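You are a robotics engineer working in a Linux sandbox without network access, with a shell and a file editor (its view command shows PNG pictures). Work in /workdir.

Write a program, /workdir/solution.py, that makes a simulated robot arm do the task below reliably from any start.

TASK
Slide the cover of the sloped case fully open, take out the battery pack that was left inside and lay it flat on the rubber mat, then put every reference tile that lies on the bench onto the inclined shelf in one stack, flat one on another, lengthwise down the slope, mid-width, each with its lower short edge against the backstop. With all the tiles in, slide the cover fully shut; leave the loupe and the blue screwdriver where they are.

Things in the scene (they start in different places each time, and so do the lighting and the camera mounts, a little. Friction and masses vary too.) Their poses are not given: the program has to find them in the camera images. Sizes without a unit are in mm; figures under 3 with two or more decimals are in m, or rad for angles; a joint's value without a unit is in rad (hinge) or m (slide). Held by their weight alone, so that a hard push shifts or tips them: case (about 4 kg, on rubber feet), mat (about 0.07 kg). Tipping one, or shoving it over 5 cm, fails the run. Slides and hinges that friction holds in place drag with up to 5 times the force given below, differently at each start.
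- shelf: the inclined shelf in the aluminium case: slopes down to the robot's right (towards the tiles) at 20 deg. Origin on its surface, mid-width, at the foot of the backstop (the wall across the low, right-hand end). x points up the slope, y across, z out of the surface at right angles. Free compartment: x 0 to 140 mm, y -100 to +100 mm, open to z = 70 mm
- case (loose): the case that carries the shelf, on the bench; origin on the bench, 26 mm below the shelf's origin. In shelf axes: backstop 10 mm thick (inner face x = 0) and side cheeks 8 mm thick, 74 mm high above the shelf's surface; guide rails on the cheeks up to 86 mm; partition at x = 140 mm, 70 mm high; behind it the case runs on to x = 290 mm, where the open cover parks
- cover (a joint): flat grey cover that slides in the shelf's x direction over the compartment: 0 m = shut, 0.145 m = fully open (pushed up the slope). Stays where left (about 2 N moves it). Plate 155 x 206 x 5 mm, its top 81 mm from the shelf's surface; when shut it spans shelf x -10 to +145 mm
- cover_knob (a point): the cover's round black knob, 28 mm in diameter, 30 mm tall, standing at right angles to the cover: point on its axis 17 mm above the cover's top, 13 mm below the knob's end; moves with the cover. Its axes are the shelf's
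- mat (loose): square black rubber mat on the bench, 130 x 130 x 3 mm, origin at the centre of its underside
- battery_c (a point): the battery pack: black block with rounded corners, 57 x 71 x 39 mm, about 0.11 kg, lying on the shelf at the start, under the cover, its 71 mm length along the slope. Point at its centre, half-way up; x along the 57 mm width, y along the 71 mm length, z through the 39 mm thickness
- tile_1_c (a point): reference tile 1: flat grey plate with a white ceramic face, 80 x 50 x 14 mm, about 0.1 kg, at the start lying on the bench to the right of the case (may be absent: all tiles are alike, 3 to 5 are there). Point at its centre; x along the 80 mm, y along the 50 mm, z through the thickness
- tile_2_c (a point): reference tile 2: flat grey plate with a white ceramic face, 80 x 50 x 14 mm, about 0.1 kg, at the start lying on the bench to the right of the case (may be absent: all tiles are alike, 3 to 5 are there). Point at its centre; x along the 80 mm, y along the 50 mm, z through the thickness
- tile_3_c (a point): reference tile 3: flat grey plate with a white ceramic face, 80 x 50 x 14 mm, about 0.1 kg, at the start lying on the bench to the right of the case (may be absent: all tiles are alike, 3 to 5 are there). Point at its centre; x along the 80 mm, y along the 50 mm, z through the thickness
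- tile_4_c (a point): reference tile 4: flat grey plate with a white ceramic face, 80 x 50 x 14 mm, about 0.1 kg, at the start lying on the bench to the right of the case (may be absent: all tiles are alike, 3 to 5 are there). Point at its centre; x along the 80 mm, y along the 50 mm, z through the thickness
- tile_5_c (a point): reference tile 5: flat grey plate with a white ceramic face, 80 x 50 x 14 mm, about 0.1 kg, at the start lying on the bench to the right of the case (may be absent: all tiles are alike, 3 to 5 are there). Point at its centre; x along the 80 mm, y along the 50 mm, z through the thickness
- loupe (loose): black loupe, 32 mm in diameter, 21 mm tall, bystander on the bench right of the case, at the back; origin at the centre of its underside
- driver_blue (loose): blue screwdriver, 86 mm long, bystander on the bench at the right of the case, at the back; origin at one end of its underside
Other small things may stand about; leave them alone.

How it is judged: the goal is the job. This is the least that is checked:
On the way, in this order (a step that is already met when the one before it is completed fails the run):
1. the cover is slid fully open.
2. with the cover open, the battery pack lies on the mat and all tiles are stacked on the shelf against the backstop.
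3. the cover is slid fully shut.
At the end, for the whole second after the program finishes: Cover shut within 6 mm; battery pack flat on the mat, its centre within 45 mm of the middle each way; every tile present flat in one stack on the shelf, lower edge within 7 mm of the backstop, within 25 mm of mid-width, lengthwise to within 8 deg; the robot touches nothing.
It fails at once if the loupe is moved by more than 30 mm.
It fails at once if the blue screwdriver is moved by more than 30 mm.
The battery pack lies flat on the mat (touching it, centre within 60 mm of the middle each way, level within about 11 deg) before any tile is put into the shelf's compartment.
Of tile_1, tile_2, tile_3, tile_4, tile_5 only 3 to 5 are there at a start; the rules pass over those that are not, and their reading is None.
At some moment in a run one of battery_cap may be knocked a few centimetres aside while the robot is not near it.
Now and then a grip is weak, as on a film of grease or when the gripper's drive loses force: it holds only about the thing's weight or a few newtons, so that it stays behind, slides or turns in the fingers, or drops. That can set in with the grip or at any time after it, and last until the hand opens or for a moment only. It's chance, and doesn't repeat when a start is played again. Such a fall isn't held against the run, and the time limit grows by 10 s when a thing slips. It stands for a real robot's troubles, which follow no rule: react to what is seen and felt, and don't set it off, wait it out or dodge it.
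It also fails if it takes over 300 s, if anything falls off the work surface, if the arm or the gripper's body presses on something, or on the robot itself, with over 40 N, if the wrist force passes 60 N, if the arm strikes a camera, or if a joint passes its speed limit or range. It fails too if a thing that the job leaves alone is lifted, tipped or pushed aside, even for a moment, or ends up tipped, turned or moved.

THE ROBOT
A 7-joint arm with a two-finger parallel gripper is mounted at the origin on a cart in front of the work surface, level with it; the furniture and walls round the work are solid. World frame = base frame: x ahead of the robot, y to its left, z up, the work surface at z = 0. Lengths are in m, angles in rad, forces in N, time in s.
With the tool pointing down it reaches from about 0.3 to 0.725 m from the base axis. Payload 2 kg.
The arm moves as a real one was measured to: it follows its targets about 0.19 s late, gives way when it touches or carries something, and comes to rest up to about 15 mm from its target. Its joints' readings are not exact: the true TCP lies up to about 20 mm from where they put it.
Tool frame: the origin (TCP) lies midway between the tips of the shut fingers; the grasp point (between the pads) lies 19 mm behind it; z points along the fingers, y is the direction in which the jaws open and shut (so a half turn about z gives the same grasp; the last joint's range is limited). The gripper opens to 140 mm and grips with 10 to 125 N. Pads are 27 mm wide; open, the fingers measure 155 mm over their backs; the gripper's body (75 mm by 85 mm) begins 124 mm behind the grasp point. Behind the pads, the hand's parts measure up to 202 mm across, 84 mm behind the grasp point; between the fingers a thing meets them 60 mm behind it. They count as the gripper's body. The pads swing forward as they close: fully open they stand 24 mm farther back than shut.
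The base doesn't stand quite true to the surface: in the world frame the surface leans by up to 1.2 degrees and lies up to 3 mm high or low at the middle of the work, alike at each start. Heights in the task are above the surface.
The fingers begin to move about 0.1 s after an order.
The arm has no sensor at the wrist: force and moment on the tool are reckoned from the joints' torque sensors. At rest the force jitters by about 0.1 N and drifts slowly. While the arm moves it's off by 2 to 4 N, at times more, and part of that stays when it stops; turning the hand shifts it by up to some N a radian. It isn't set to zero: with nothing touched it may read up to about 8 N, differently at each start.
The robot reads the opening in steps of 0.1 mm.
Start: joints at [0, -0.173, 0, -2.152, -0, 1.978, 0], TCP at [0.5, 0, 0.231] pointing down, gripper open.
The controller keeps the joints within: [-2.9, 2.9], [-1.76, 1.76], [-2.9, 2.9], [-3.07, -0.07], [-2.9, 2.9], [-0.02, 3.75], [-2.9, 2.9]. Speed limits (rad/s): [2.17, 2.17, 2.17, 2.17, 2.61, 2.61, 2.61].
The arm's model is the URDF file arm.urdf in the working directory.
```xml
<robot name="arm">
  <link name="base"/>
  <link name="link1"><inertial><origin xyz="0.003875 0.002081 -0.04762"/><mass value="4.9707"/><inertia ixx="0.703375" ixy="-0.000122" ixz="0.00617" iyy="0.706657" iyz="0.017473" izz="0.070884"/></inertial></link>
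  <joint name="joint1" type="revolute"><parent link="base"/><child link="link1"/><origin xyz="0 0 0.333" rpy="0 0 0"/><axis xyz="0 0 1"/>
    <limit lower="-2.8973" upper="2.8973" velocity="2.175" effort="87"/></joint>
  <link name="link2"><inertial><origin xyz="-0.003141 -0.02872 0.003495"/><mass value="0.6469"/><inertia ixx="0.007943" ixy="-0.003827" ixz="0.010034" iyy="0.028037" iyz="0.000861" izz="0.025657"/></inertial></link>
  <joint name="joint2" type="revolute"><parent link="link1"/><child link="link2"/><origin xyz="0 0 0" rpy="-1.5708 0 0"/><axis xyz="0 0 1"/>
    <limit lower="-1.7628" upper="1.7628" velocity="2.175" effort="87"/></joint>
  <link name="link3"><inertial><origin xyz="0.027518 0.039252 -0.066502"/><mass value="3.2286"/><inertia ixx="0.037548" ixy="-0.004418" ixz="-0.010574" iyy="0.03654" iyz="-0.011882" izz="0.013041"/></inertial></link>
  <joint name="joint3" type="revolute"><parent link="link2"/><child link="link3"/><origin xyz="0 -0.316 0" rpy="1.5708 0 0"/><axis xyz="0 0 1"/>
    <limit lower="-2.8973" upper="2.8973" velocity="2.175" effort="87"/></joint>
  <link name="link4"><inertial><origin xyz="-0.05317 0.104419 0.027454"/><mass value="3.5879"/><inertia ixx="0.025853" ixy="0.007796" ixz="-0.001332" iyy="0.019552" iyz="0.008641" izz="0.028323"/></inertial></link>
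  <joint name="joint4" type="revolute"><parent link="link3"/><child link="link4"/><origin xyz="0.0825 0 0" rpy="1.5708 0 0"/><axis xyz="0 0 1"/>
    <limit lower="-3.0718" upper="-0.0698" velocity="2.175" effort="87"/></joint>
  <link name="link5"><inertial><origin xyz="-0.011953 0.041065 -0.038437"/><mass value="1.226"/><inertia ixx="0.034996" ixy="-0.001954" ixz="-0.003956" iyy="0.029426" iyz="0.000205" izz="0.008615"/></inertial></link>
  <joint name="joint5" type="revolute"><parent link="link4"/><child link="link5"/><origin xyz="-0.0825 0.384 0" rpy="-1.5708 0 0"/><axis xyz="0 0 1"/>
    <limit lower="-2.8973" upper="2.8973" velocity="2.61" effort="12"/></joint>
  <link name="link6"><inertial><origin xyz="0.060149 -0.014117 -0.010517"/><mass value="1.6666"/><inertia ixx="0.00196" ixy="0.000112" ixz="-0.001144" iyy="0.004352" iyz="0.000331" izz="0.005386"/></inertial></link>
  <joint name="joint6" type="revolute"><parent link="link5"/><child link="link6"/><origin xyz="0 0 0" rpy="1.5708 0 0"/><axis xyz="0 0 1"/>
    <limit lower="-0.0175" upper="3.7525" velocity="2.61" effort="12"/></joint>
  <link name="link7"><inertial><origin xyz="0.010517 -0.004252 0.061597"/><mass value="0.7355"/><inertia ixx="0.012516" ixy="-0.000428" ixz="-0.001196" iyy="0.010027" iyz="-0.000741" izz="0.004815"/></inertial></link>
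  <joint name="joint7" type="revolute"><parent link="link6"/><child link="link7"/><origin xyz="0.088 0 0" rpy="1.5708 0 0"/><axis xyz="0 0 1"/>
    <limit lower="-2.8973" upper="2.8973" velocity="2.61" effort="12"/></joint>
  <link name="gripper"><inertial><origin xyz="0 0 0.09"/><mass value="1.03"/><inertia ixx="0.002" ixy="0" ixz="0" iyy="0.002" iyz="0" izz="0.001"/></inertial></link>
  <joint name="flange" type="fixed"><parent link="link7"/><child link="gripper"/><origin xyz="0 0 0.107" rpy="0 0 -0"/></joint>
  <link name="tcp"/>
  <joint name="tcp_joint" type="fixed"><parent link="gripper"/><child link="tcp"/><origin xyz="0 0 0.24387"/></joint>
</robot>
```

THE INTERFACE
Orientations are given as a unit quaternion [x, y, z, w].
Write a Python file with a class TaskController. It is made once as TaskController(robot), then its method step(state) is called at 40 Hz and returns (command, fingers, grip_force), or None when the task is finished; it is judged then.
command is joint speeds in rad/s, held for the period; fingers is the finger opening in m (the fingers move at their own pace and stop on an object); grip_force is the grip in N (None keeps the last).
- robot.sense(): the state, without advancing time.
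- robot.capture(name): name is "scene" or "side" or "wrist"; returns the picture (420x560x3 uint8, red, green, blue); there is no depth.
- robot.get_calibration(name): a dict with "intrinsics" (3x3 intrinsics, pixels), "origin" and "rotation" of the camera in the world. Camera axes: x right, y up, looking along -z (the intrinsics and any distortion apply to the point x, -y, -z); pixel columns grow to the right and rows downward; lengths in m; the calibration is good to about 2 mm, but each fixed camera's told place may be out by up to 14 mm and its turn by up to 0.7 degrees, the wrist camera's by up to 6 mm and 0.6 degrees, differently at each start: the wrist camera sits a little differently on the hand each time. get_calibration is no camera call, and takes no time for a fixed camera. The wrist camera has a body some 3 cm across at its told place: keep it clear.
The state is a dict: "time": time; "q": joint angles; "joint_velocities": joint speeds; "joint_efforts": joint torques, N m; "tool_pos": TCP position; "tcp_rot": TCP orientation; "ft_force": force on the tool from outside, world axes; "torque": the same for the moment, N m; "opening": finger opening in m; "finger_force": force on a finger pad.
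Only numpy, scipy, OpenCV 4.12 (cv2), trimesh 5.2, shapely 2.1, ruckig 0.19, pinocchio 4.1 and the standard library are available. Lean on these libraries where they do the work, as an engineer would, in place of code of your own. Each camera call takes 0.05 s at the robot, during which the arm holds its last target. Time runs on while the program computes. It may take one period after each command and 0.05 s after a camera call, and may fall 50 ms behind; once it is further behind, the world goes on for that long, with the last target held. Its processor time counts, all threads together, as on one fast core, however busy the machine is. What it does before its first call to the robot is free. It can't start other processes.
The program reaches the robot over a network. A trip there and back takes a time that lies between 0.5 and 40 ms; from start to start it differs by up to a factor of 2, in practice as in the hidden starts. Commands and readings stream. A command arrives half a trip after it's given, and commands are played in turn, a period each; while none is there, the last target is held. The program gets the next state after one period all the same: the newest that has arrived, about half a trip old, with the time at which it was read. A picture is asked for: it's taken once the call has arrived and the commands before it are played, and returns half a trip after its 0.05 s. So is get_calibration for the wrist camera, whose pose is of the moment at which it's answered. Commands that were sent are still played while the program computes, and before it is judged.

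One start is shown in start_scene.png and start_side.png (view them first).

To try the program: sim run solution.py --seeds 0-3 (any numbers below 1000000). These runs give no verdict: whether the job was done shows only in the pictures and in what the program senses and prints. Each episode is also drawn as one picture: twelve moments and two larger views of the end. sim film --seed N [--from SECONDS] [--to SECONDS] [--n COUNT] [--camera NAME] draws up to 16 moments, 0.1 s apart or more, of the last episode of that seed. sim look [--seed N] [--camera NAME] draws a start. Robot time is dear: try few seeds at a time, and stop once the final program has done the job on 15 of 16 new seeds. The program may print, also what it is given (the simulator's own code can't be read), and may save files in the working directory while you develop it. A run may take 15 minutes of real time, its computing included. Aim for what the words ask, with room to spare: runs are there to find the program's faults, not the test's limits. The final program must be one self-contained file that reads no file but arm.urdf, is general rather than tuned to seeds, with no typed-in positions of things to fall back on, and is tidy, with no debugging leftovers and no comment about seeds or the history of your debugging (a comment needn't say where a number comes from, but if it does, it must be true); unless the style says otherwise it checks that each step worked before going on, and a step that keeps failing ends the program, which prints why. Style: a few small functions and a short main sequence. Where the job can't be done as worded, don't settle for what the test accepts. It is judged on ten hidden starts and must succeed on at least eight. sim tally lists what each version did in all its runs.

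```bash
cd /workdir; ls -la; sim --help; sim run --help; sim look --help; sim film --help; nproc
```

View /workdir/start_scene.png

View /workdir/start_side.png

```text
total 776
drwxr-xr-x  3 agent agent   4096 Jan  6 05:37 .
drwxr-xr-x 23 root  root    4096 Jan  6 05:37 ..
-rw-r--r--  1 agent agent   3564 Jan  1  1970 arm.urdf
drwxr-xr-x  2 agent agent   4096 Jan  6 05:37 pics
-rw-r--r--  1 agent agent 372026 Jan  1  1970 start_scene.png
-rw-r--r--  1 agent agent 405334 Jan  1  1970 start_side.png
usage: sim [-h] {run,look,film,tally} ...

positional arguments:
  {run,look,film,tally}

options:
  -h, --help            show this help message and exit
usage: sim run [-h] [--seeds SEEDS] [--film] program

positional arguments:
  program

options:
  -h, --help     show this help message and exit
  --seeds SEEDS
  --film
usage: sim look [-h] [--seed SEED] [--camera CAMERA]

options:
  -h, --help       show this help message and exit
  --seed SEED
  --camera CAMERA
usage: sim film [-h] [--seed SEED] [--from START] [--to STOP] [--n N]
                [--camera CAMERA]

options:
  -h, --help       show this help message and exit
  --seed SEED
  --from START
  --to STOP
  --n N
  --camera CAMERA
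4
```

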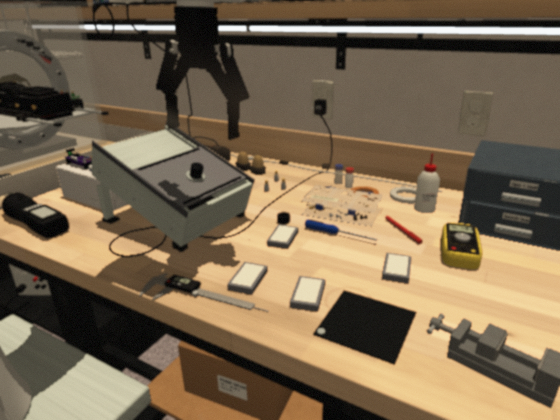

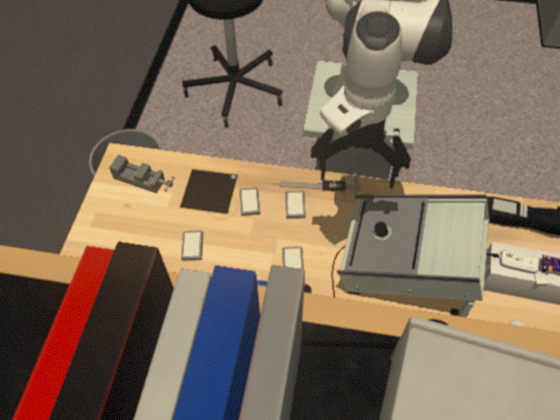

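```bash
cd /workdir; ls -la . pics; sim tally; for s in 1 2 3; do sim look --seed $s; done; sim look --seed 1 --camera wrist; python -c "import matplotlib; print(1)"; python --version
```

```text
.:
total 776
drwxr-xr-x  3 agent agent   4096 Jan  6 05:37 .
drwxr-xr-x 23 root  root    4096 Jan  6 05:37 ..
-rw-r--r--  1 agent agent   3564 Jan  1  1970 arm.urdf
drwxr-xr-x  2 agent agent   4096 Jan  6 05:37 pics
-rw-r--r--  1 agent agent 372026 Jan  1  1970 start_scene.png
-rw-r--r--  1 agent agent 405334 Jan  1  1970 start_side.png

pics:
total 8
drwxr-xr-x 2 agent agent 4096 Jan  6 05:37 .
drwxr-xr-x 3 agent agent 4096 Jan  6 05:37 ..
no runs yet
picture: /workdir/pics/look_1.png
picture: /workdir/pics/look_2.png
picture: /workdir/pics/look_3.png
picture: /workdir/pics/look_4.png
Python 3.13.15
Traceback (most recent call last):
  File "<string>", line 1, in <module>
    import matplotlib; print(1)
    ^^^^^^^^^^^^^^^^^
ModuleNotFoundError: No module named 'matplotlib'
```

View /workdir/pics/look_1.png

View /workdir/pics/look_2.png

View /workdir/pics/look_3.png

View /workdir/pics/look_4.png

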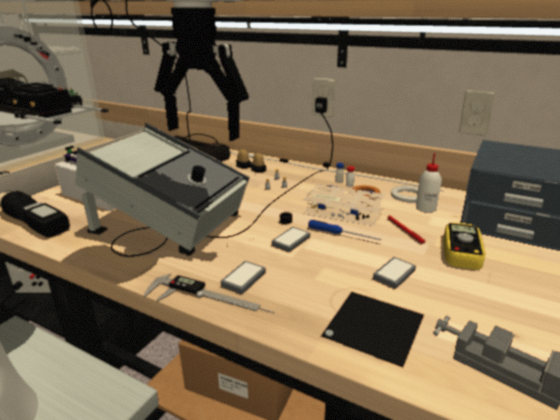

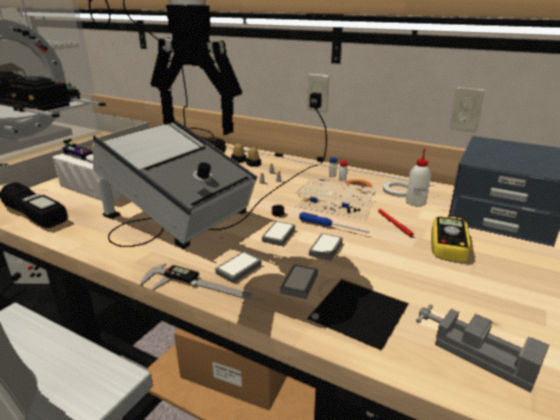

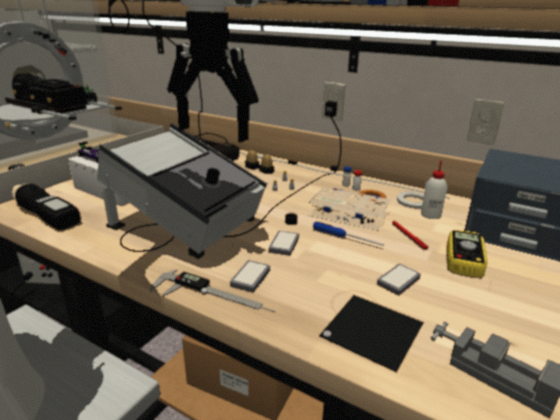

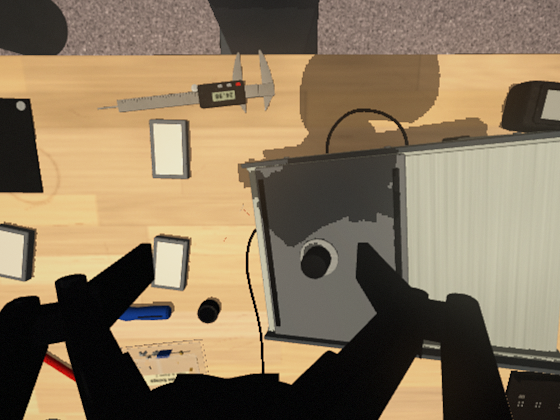

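```bash
cd /workdir; for s in 2 4 5 6 7 8 9 10 11 12 13 14; do sim look --seed $s >/dev/null;  sim look --seed $s --camera wrist >/dev/null; done; ls pics; cat > mont.py <<'E'
import sys,cv2,numpy as np
out,cols=sys.argv[1],int(sys.argv[2])
ims=[cv2.imread(f) for f in sys.argv[3:]]
while len(ims)%cols: ims.append(ims[0]*0)
cv2.imwrite(out,np.vstack([np.hstack(ims[i:i+cols]) for i in range(0,len(ims),cols)]))
E
python mont.py a.png 3 $(for i in $(seq 5 2 27); do echo pics/look_$i.png; done); python mont.py b.png 3 $(for i in $(seq 6 2 28); do echo pics/look_$i.png; done)
```

View /workdir/a.png

View /workdir/b.png

```text
look_1.png
look_10.png
look_11.png
look_12.png
look_13.png
look_14.png
look_15.png
look_16.png
look_17.png
look_18.png
look_19.png
look_2.png
look_20.png
look_21.png
look_22.png
look_23.png
look_24.png
look_25.png
look_26.png
look_27.png
look_28.png
look_3.png
look_4.png
look_5.png
look_6.png
look_7.png
look_8.png
look_9.png
```

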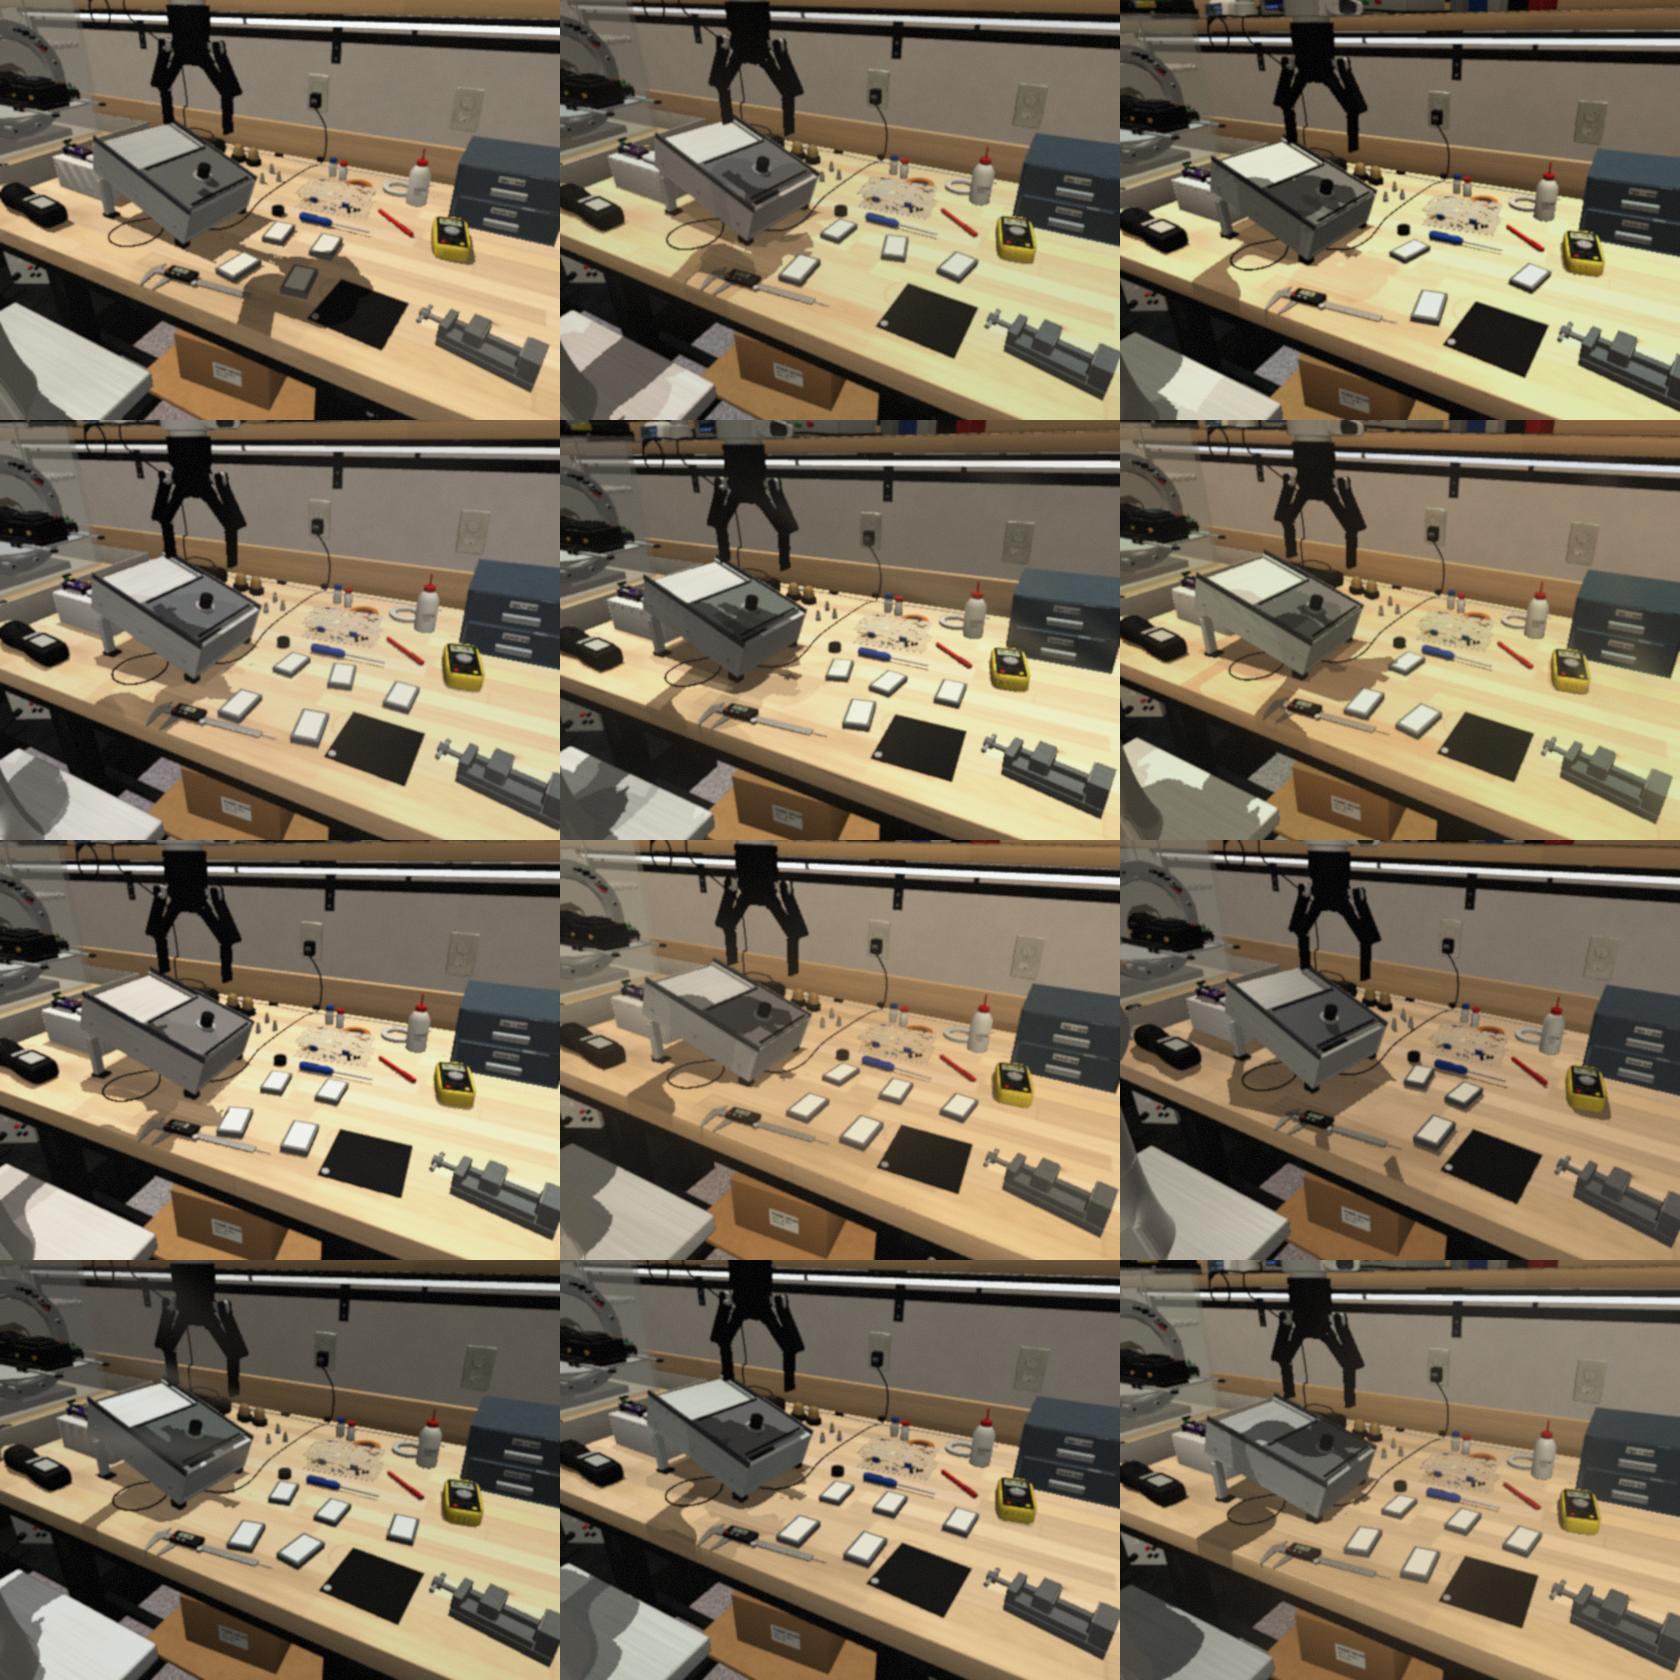

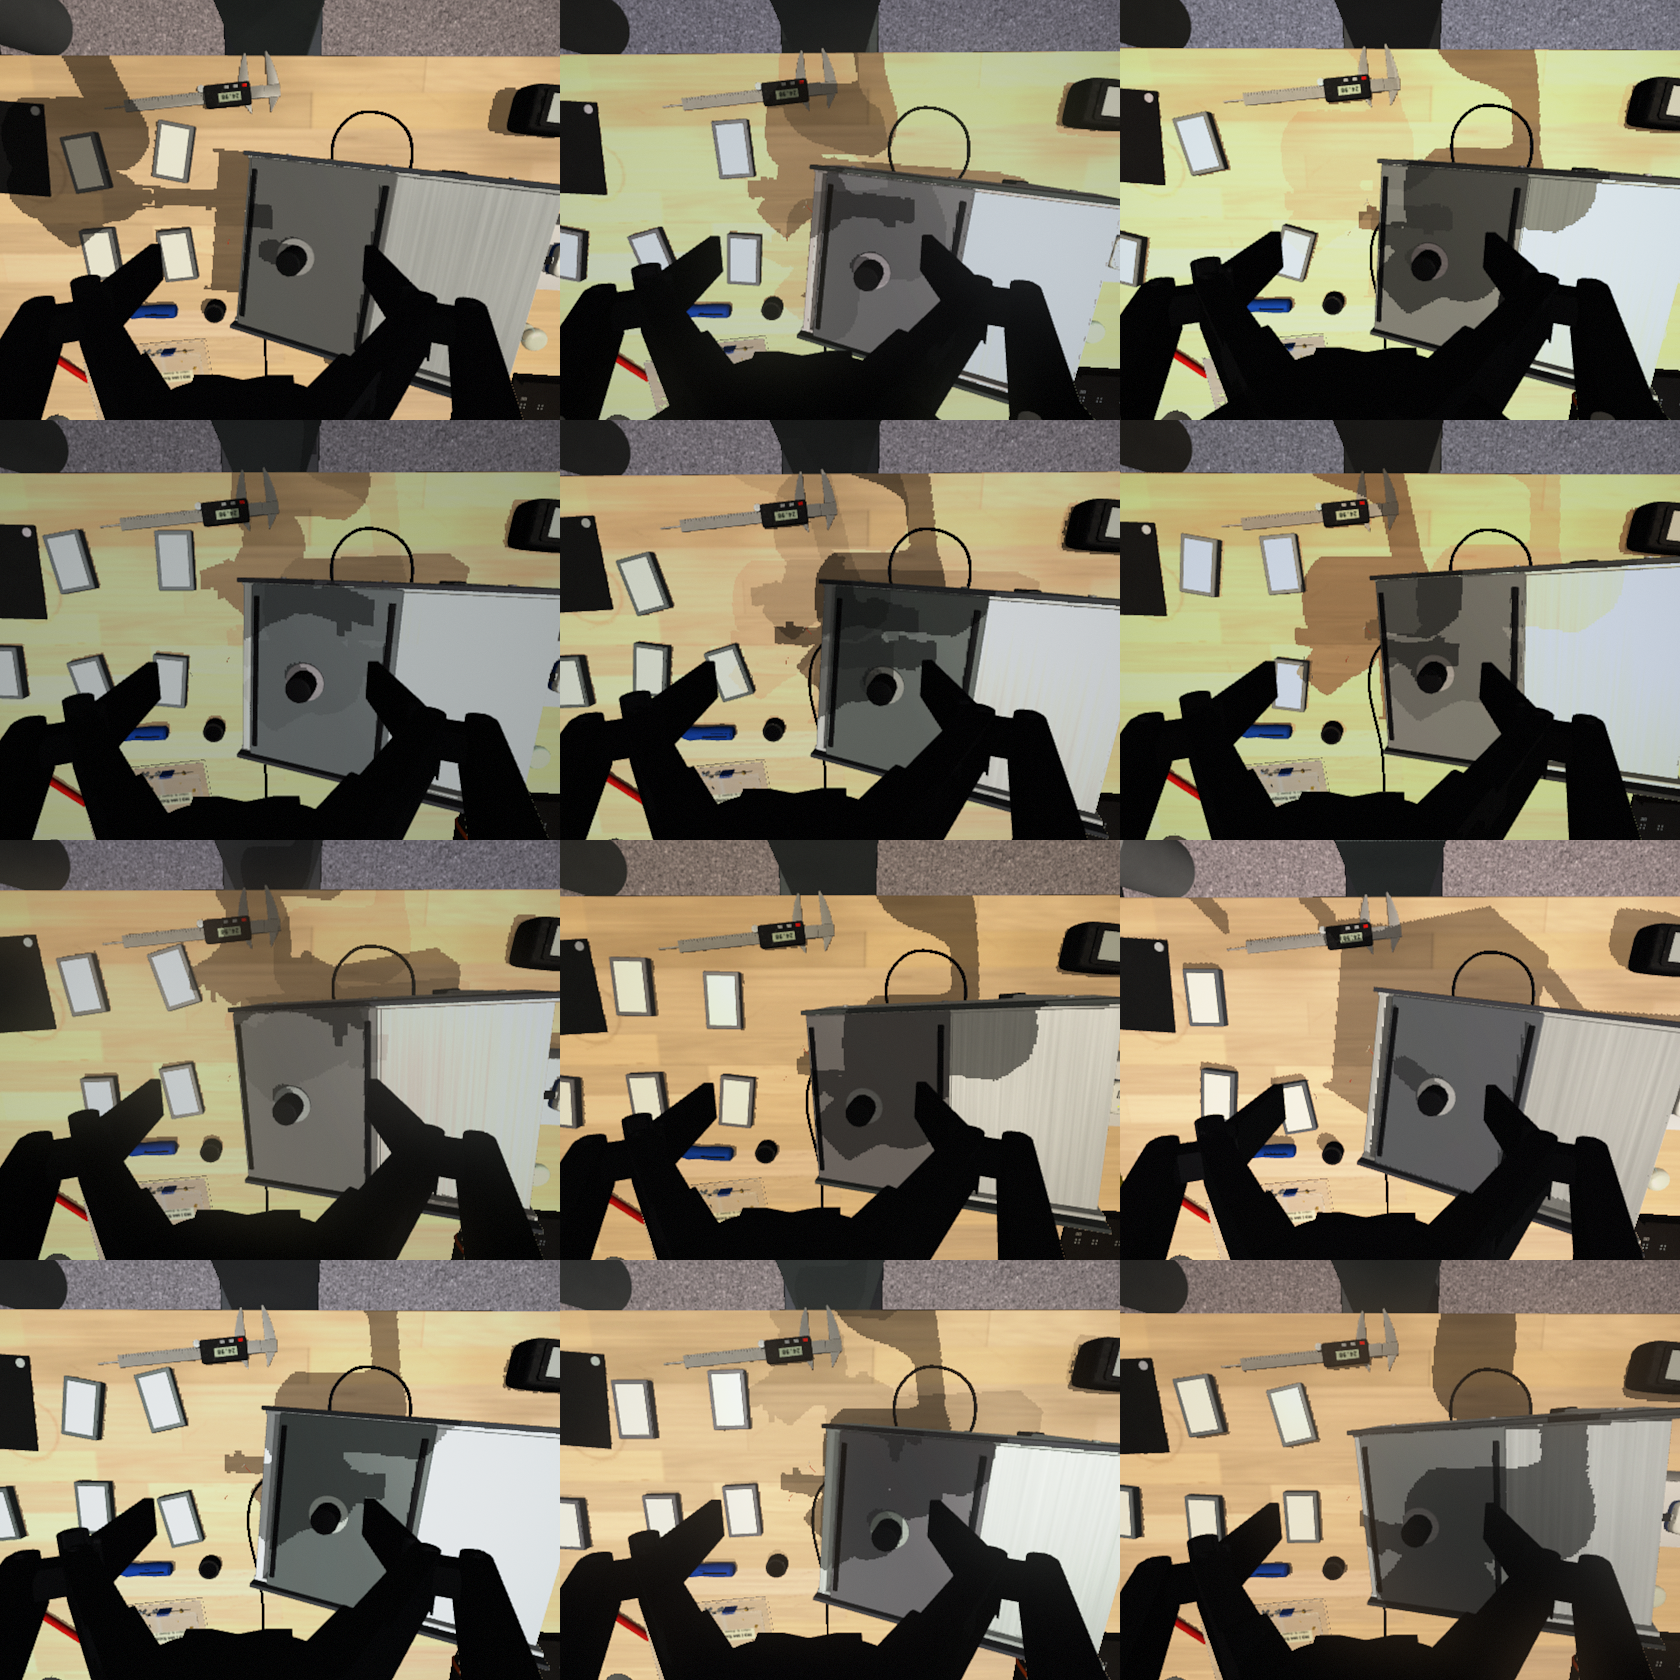

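```bash
cd /workdir; mkdir -p d; cat > ex1.py <<'E'
import numpy as np, pinocchio as pin, cv2, pickle, time
from scipy.spatial.transform import Rotation as Rot
DT=.025
M=pin.buildModelFromUrdf('arm.urdf'); D=M.createData(); F=M.getFrameId('tcp')
def fk(q):
    pin.framesForwardKinematics(M,D,q); return D.oMf[F].translation.copy(),D.oMf[F].rotation.copy()
def ik(q,p,R,n=3):
    q=q.copy()
    for _ in range(n):
        p0,R0=fk(q); e=np.r_[p-p0,pin.log3(R@R0.T)]
        J=pin.computeFrameJacobian(M,D,q,F,pin.LOCAL_WORLD_ALIGNED)
        Ji=np.linalg.pinv(J); nul=np.zeros(7); nul[2]=-0.01*q[2]
        q+=Ji@e+(np.eye(7)-Ji@J)@nul
    return q
def rz(a): return Rot.from_euler('z',a,degrees=True).as_matrix()
def rx(a): return Rot.from_euler('x',a,degrees=True).as_matrix()
class TaskController:
    def __init__(s,robot):
        s.r=robot; s.s=robot.sense(); s.q=np.array(s.s['q']); s.g=s.main(); s.log=[]; s.v=[]; s.f=.14
    def step(s,st):
        s.s=st; s.log.append((dict(st),s.q.copy()))
        try: q=next(s.g)
        except StopIteration:
            pickle.dump((s.log,s.v),open('d/ex1_%d.pk'%(time.time()*1000%1e7),'wb')); return None
        v=(q-s.q)/DT; s.q=q
        return v,s.f,30
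    def move(s,p,R,T):
        p0,R0=fk(s.q); w=pin.log3(R@R0.T); n=int(T/DT)
        for i in range(1,n+1):
            u=i/n; u=u**3*(10-15*u+6*u*u)
            yield ik(s.q,p0+u*(np.array(p)-p0),pin.exp3(u*w)@R0)
        for i in range(30): yield s.q
        p1,R1=fk(np.array(s.s['q']))
        print(np.round(p,3),'err',np.round((p1-p)*1000,1),np.round(np.degrees(pin.log3(R1@R.T)),2),'dq',np.round(s.s['q']-s.q,4),'q',np.round(s.q,2),'F',np.round(s.s['ft_force'],1))
    def snap(s,n='wrist'):
        im=s.r.capture(n); c=s.r.get_calibration(n); st=s.r.sense(); s.v.append((n,im,c,st))
        if n=='wrist':
            p,R=fk(np.array(st['q'])); Rc=np.array(c['rotation']); Rc=Rot.from_quat(Rc).as_matrix() if Rc.size==4 else Rc
            print('  cam in tool',np.round(R.T@(c['origin']-p),4),np.round(Rot.from_matrix(R.T@Rc).as_euler('xyz',degrees=True),2),st['time'])
        else: print(n,c)
    def main(s):
        print(s.s); p0,R0=fk(s.q); print(R0)
        s.snap('scene'); s.snap('side'); s.snap(); print(s.v[-1][2])
        yield from s.move([.55,-.2,.2],R0,1.5); s.snap()
        s.f=.08
        yield from s.move([.5,-.15,.08],R0,1.5); s.snap()
        s.f=.05
        yield from s.move([.5,-.15,.2],rz(90)@R0,2); s.snap()
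        s.f=0
        yield from s.move([.5,0.,.25],rx(20)@rz(90)@R0,1.5); s.snap()
        s.f=.14
        yield from s.move([.5,0.08,.28],rx(20)@rz(90)@R0,1.5); s.snap(); s.snap('scene')
        yield from s.move([.58,0.08,.28],R0,2); s.snap()
        yield from s.move([.5,-0.05,.25],rx(20)@rz(-90)@R0,2); s.snap(); s.snap('scene')
E
sim run ex1.py --seeds 0
```

```text
seed 0: ran (19.17 s)
  peaks (forces smoothed over 0.04 s; joint_speed as a share of its limit): {'wrist_N': 1.11, 'joint_speed': 0.69}
  printed:
    {'time': 0.0, 'q': array([-6.08103206e-06, -1.74152441e-01,  1.01438449e-05, -2.15073213e+00,
           -1.28712952e-06,  1.97854811e+00,  1.18357376e-05]), 'joint_velocities': array([-1.27833698e-03, -8.21684243e-04, -1.56272066e-03, -2.38819458e-04,
            5.57699253e-04,  1.70513182e-03, -8.99587801e-05]), 'joint_efforts': array([ -0.91303694, -26.16646247,  -1.14983491,  23.91823038,
             0.42657184,   2.1608854 ,  -0.09044991]), 'tool_pos': array([5.00570775e-01, 1.40980338e-06, 2.32043893e-01]), 'tcp_rot': array([ 9.99999516e-01, -3.70769299e-06,  9.84208956e-04,  1.46213366e-06]), 'ft_force': array([ 1.74982482,  1.20699375, -1.88417074]), 'torque': array([ 0.10963667, -0.28256004, -0.07982625]), 'finger_force': 0.0, 'opening': 0.140026}
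    [[ 9.99998063e-01 -6.13809216e-06  1.96841691e-03]
     [-6.14658051e-06 -1.00000000e+00  4.30622116e-06]
     [ 1.96841689e-03 -4.31831185e-06 -9.99998063e-01]]
    scene {'intrinsics': array([[419.96816575,   0.        , 285.28404507],
           [  0.        , 419.96816575, 205.83020412],
           [  0.        ,   0.        ,   1.        ]]), 'origin': array([-0.1355915 , -0.53911708,  0.46537876]), 'rotation': array([ 0.46795018, -0.25710457, -0.44829108,  0.71690653])}
    side {'intrinsics': array([[555.16512917,   0.        , 277.54161417],
           [  0.        , 555.16512917, 215.62849358],
           [  0.        ,   0.        ,   1.        ]]), 'origin': array([ 1.23496437, -0.04210307,  1.20044667]), 'rotation': array([0.1888998 , 0.21871212, 0.73846869, 0.60921742])}
      cam in tool [-0.0746 -0.0125 -0.2237] [ 1.6699e+02  3.0000e-02 -8.9960e+01] 0.15
    {'intrinsics': array([[306.20698518,   0.        , 276.11984097],
           [  0.        , 306.20698518, 215.94255862],
           [  0.        ,   0.        ,   1.        ]]), 'origin': array([0.42549469, 0.01253991, 0.4555525 ]), 'rotation': array([-0.0806099 , -0.08098947,  0.70221964,  0.70273062])}
    [ 0.55 -0.2   0.2 ] err [-4.7  0.5  0.9] [-0.61  0.38 -0.42] dq [ 0.0183 -0.0117 -0.0136 -0.0124 -0.0138 -0.002   0.0177] q [-0.24  0.1  -0.12 -1.91  0.01  2.01 -0.36] F [ 1.3  3.2 -5.2]
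      cam in tool [-0.0746 -0.0125 -0.2237] [ 1.6699e+02  3.0000e-02 -8.9960e+01] 2.4583
    [ 0.5  -0.15  0.08] err [ 2.2 -1.4 -0.8] [0.03 0.97 0.91] dq [ 0.0173  0.021  -0.0166  0.0295 -0.0035 -0.025  -0.0127] q [-0.26  0.07 -0.03 -2.29  0.    2.36 -0.29] F [ 0.6  2.1 -3.7]
      cam in tool [-0.0746 -0.0125 -0.2237] [ 1.6699e+02  4.0000e-02 -8.9960e+01] 4.7583
    [ 0.5  -0.15  0.2 ] err [ 5.9  0.1 -4.2] [-0.2  -0.72 -0.66] dq [ 0.0107  0.0076 -0.0073 -0.0054 -0.0003  0.0261  0.015 ] q [-0.27 -0.08 -0.02 -2.13  0.    2.05 -1.86] F [-7.8 -2.3 -4.2]
      cam in tool [-0.0746 -0.0125 -0.2237] [ 1.6699e+02  4.0000e-02 -8.9960e+01] 7.5583
    [0.5  0.   0.25] err [ 4.1 -6.2 -5.9] [-1.17 -0.09 -0.71] dq [ 0.0021  0.0081  0.0003 -0.003  -0.0168  0.0232  0.0148] q [-0.22 -0.13  0.   -2.09  0.36  1.86 -1.91] F [-6.8 -4.8 -1.8]
      cam in tool [-0.0746 -0.0125 -0.2237] [ 1.6699e+02  4.0000e-02 -8.9960e+01] 9.8583
    [0.5  0.08 0.28] err [ 5.3 -5.7 -6. ] [-0.91 -0.77  0.63] dq [-0.0045  0.0085  0.0045 -0.004  -0.0128  0.0233 -0.0156] q [-0.12 -0.18  0.06 -2.08  0.38  1.85 -1.75] F [-6.9 -3.9 -3.7]
      cam in tool [-0.0746 -0.0125 -0.2237] [ 1.6699e+02  4.0000e-02 -8.9960e+01] 12.1667
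    scene {'intrinsics': array([[419.96816575,   0.        , 285.28404507],
           [  0.        , 419.96816575, 205.83020412],
           [  0.        ,   0.        ,   1.        ]]), 'origin': array([-0.1355915 , -0.53911708,  0.46537876]), 'rotation': array([ 0.46795018, -0.25710457, -0.44829108,  0.71690653])}
    [0.58 0.08 0.28] err [ 2.1  2.7 -0.8] [ 0.98 -1.02  0.67] dq [-0.0148 -0.0139  0.0101 -0.0243  0.0165  0.0303 -0.0206] q [ 0.01  0.07  0.13 -1.74 -0.01  1.81  0.14] F [-0.   0.7 -3.3]
      cam in tool [-0.0746 -0.0125 -0.2237] [ 1.6699e+02  3.0000e-02 -8.9960e+01] 15.0167
    [ 0.5  -0.05  0.25] err [-1.4 -4.5 -0.9] [-0.59  1.16  1.47] dq [ 0.0156  0.0244 -0.0151  0.0327 -0.0208 -0.0291 -0.0097] q [-0.22 -0.09 -0.09 -2.04  0.33  1.82  1.16] F [ 6.  -7.  -4.1]
      cam in tool [-0.0746 -0.0125 -0.2236] [ 1.6699e+02  3.0000e-02 -8.9960e+01] 17.8167
    scene {'intrinsics': array([[419.96816575,   0.        , 285.28404507],
           [  0.        , 419.96816575, 205.83020412],
           [  0.        ,   0.        ,   1.        ]]), 'origin': array([-0.1355915 , -0.53911708,  0.46537876]), 'rotation': array([ 0.46795018, -0.25710457, -0.44829108,  0.71690653])}
seed 0 drawn, picture: /workdir/pics/film_1_0.png
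1 run
```

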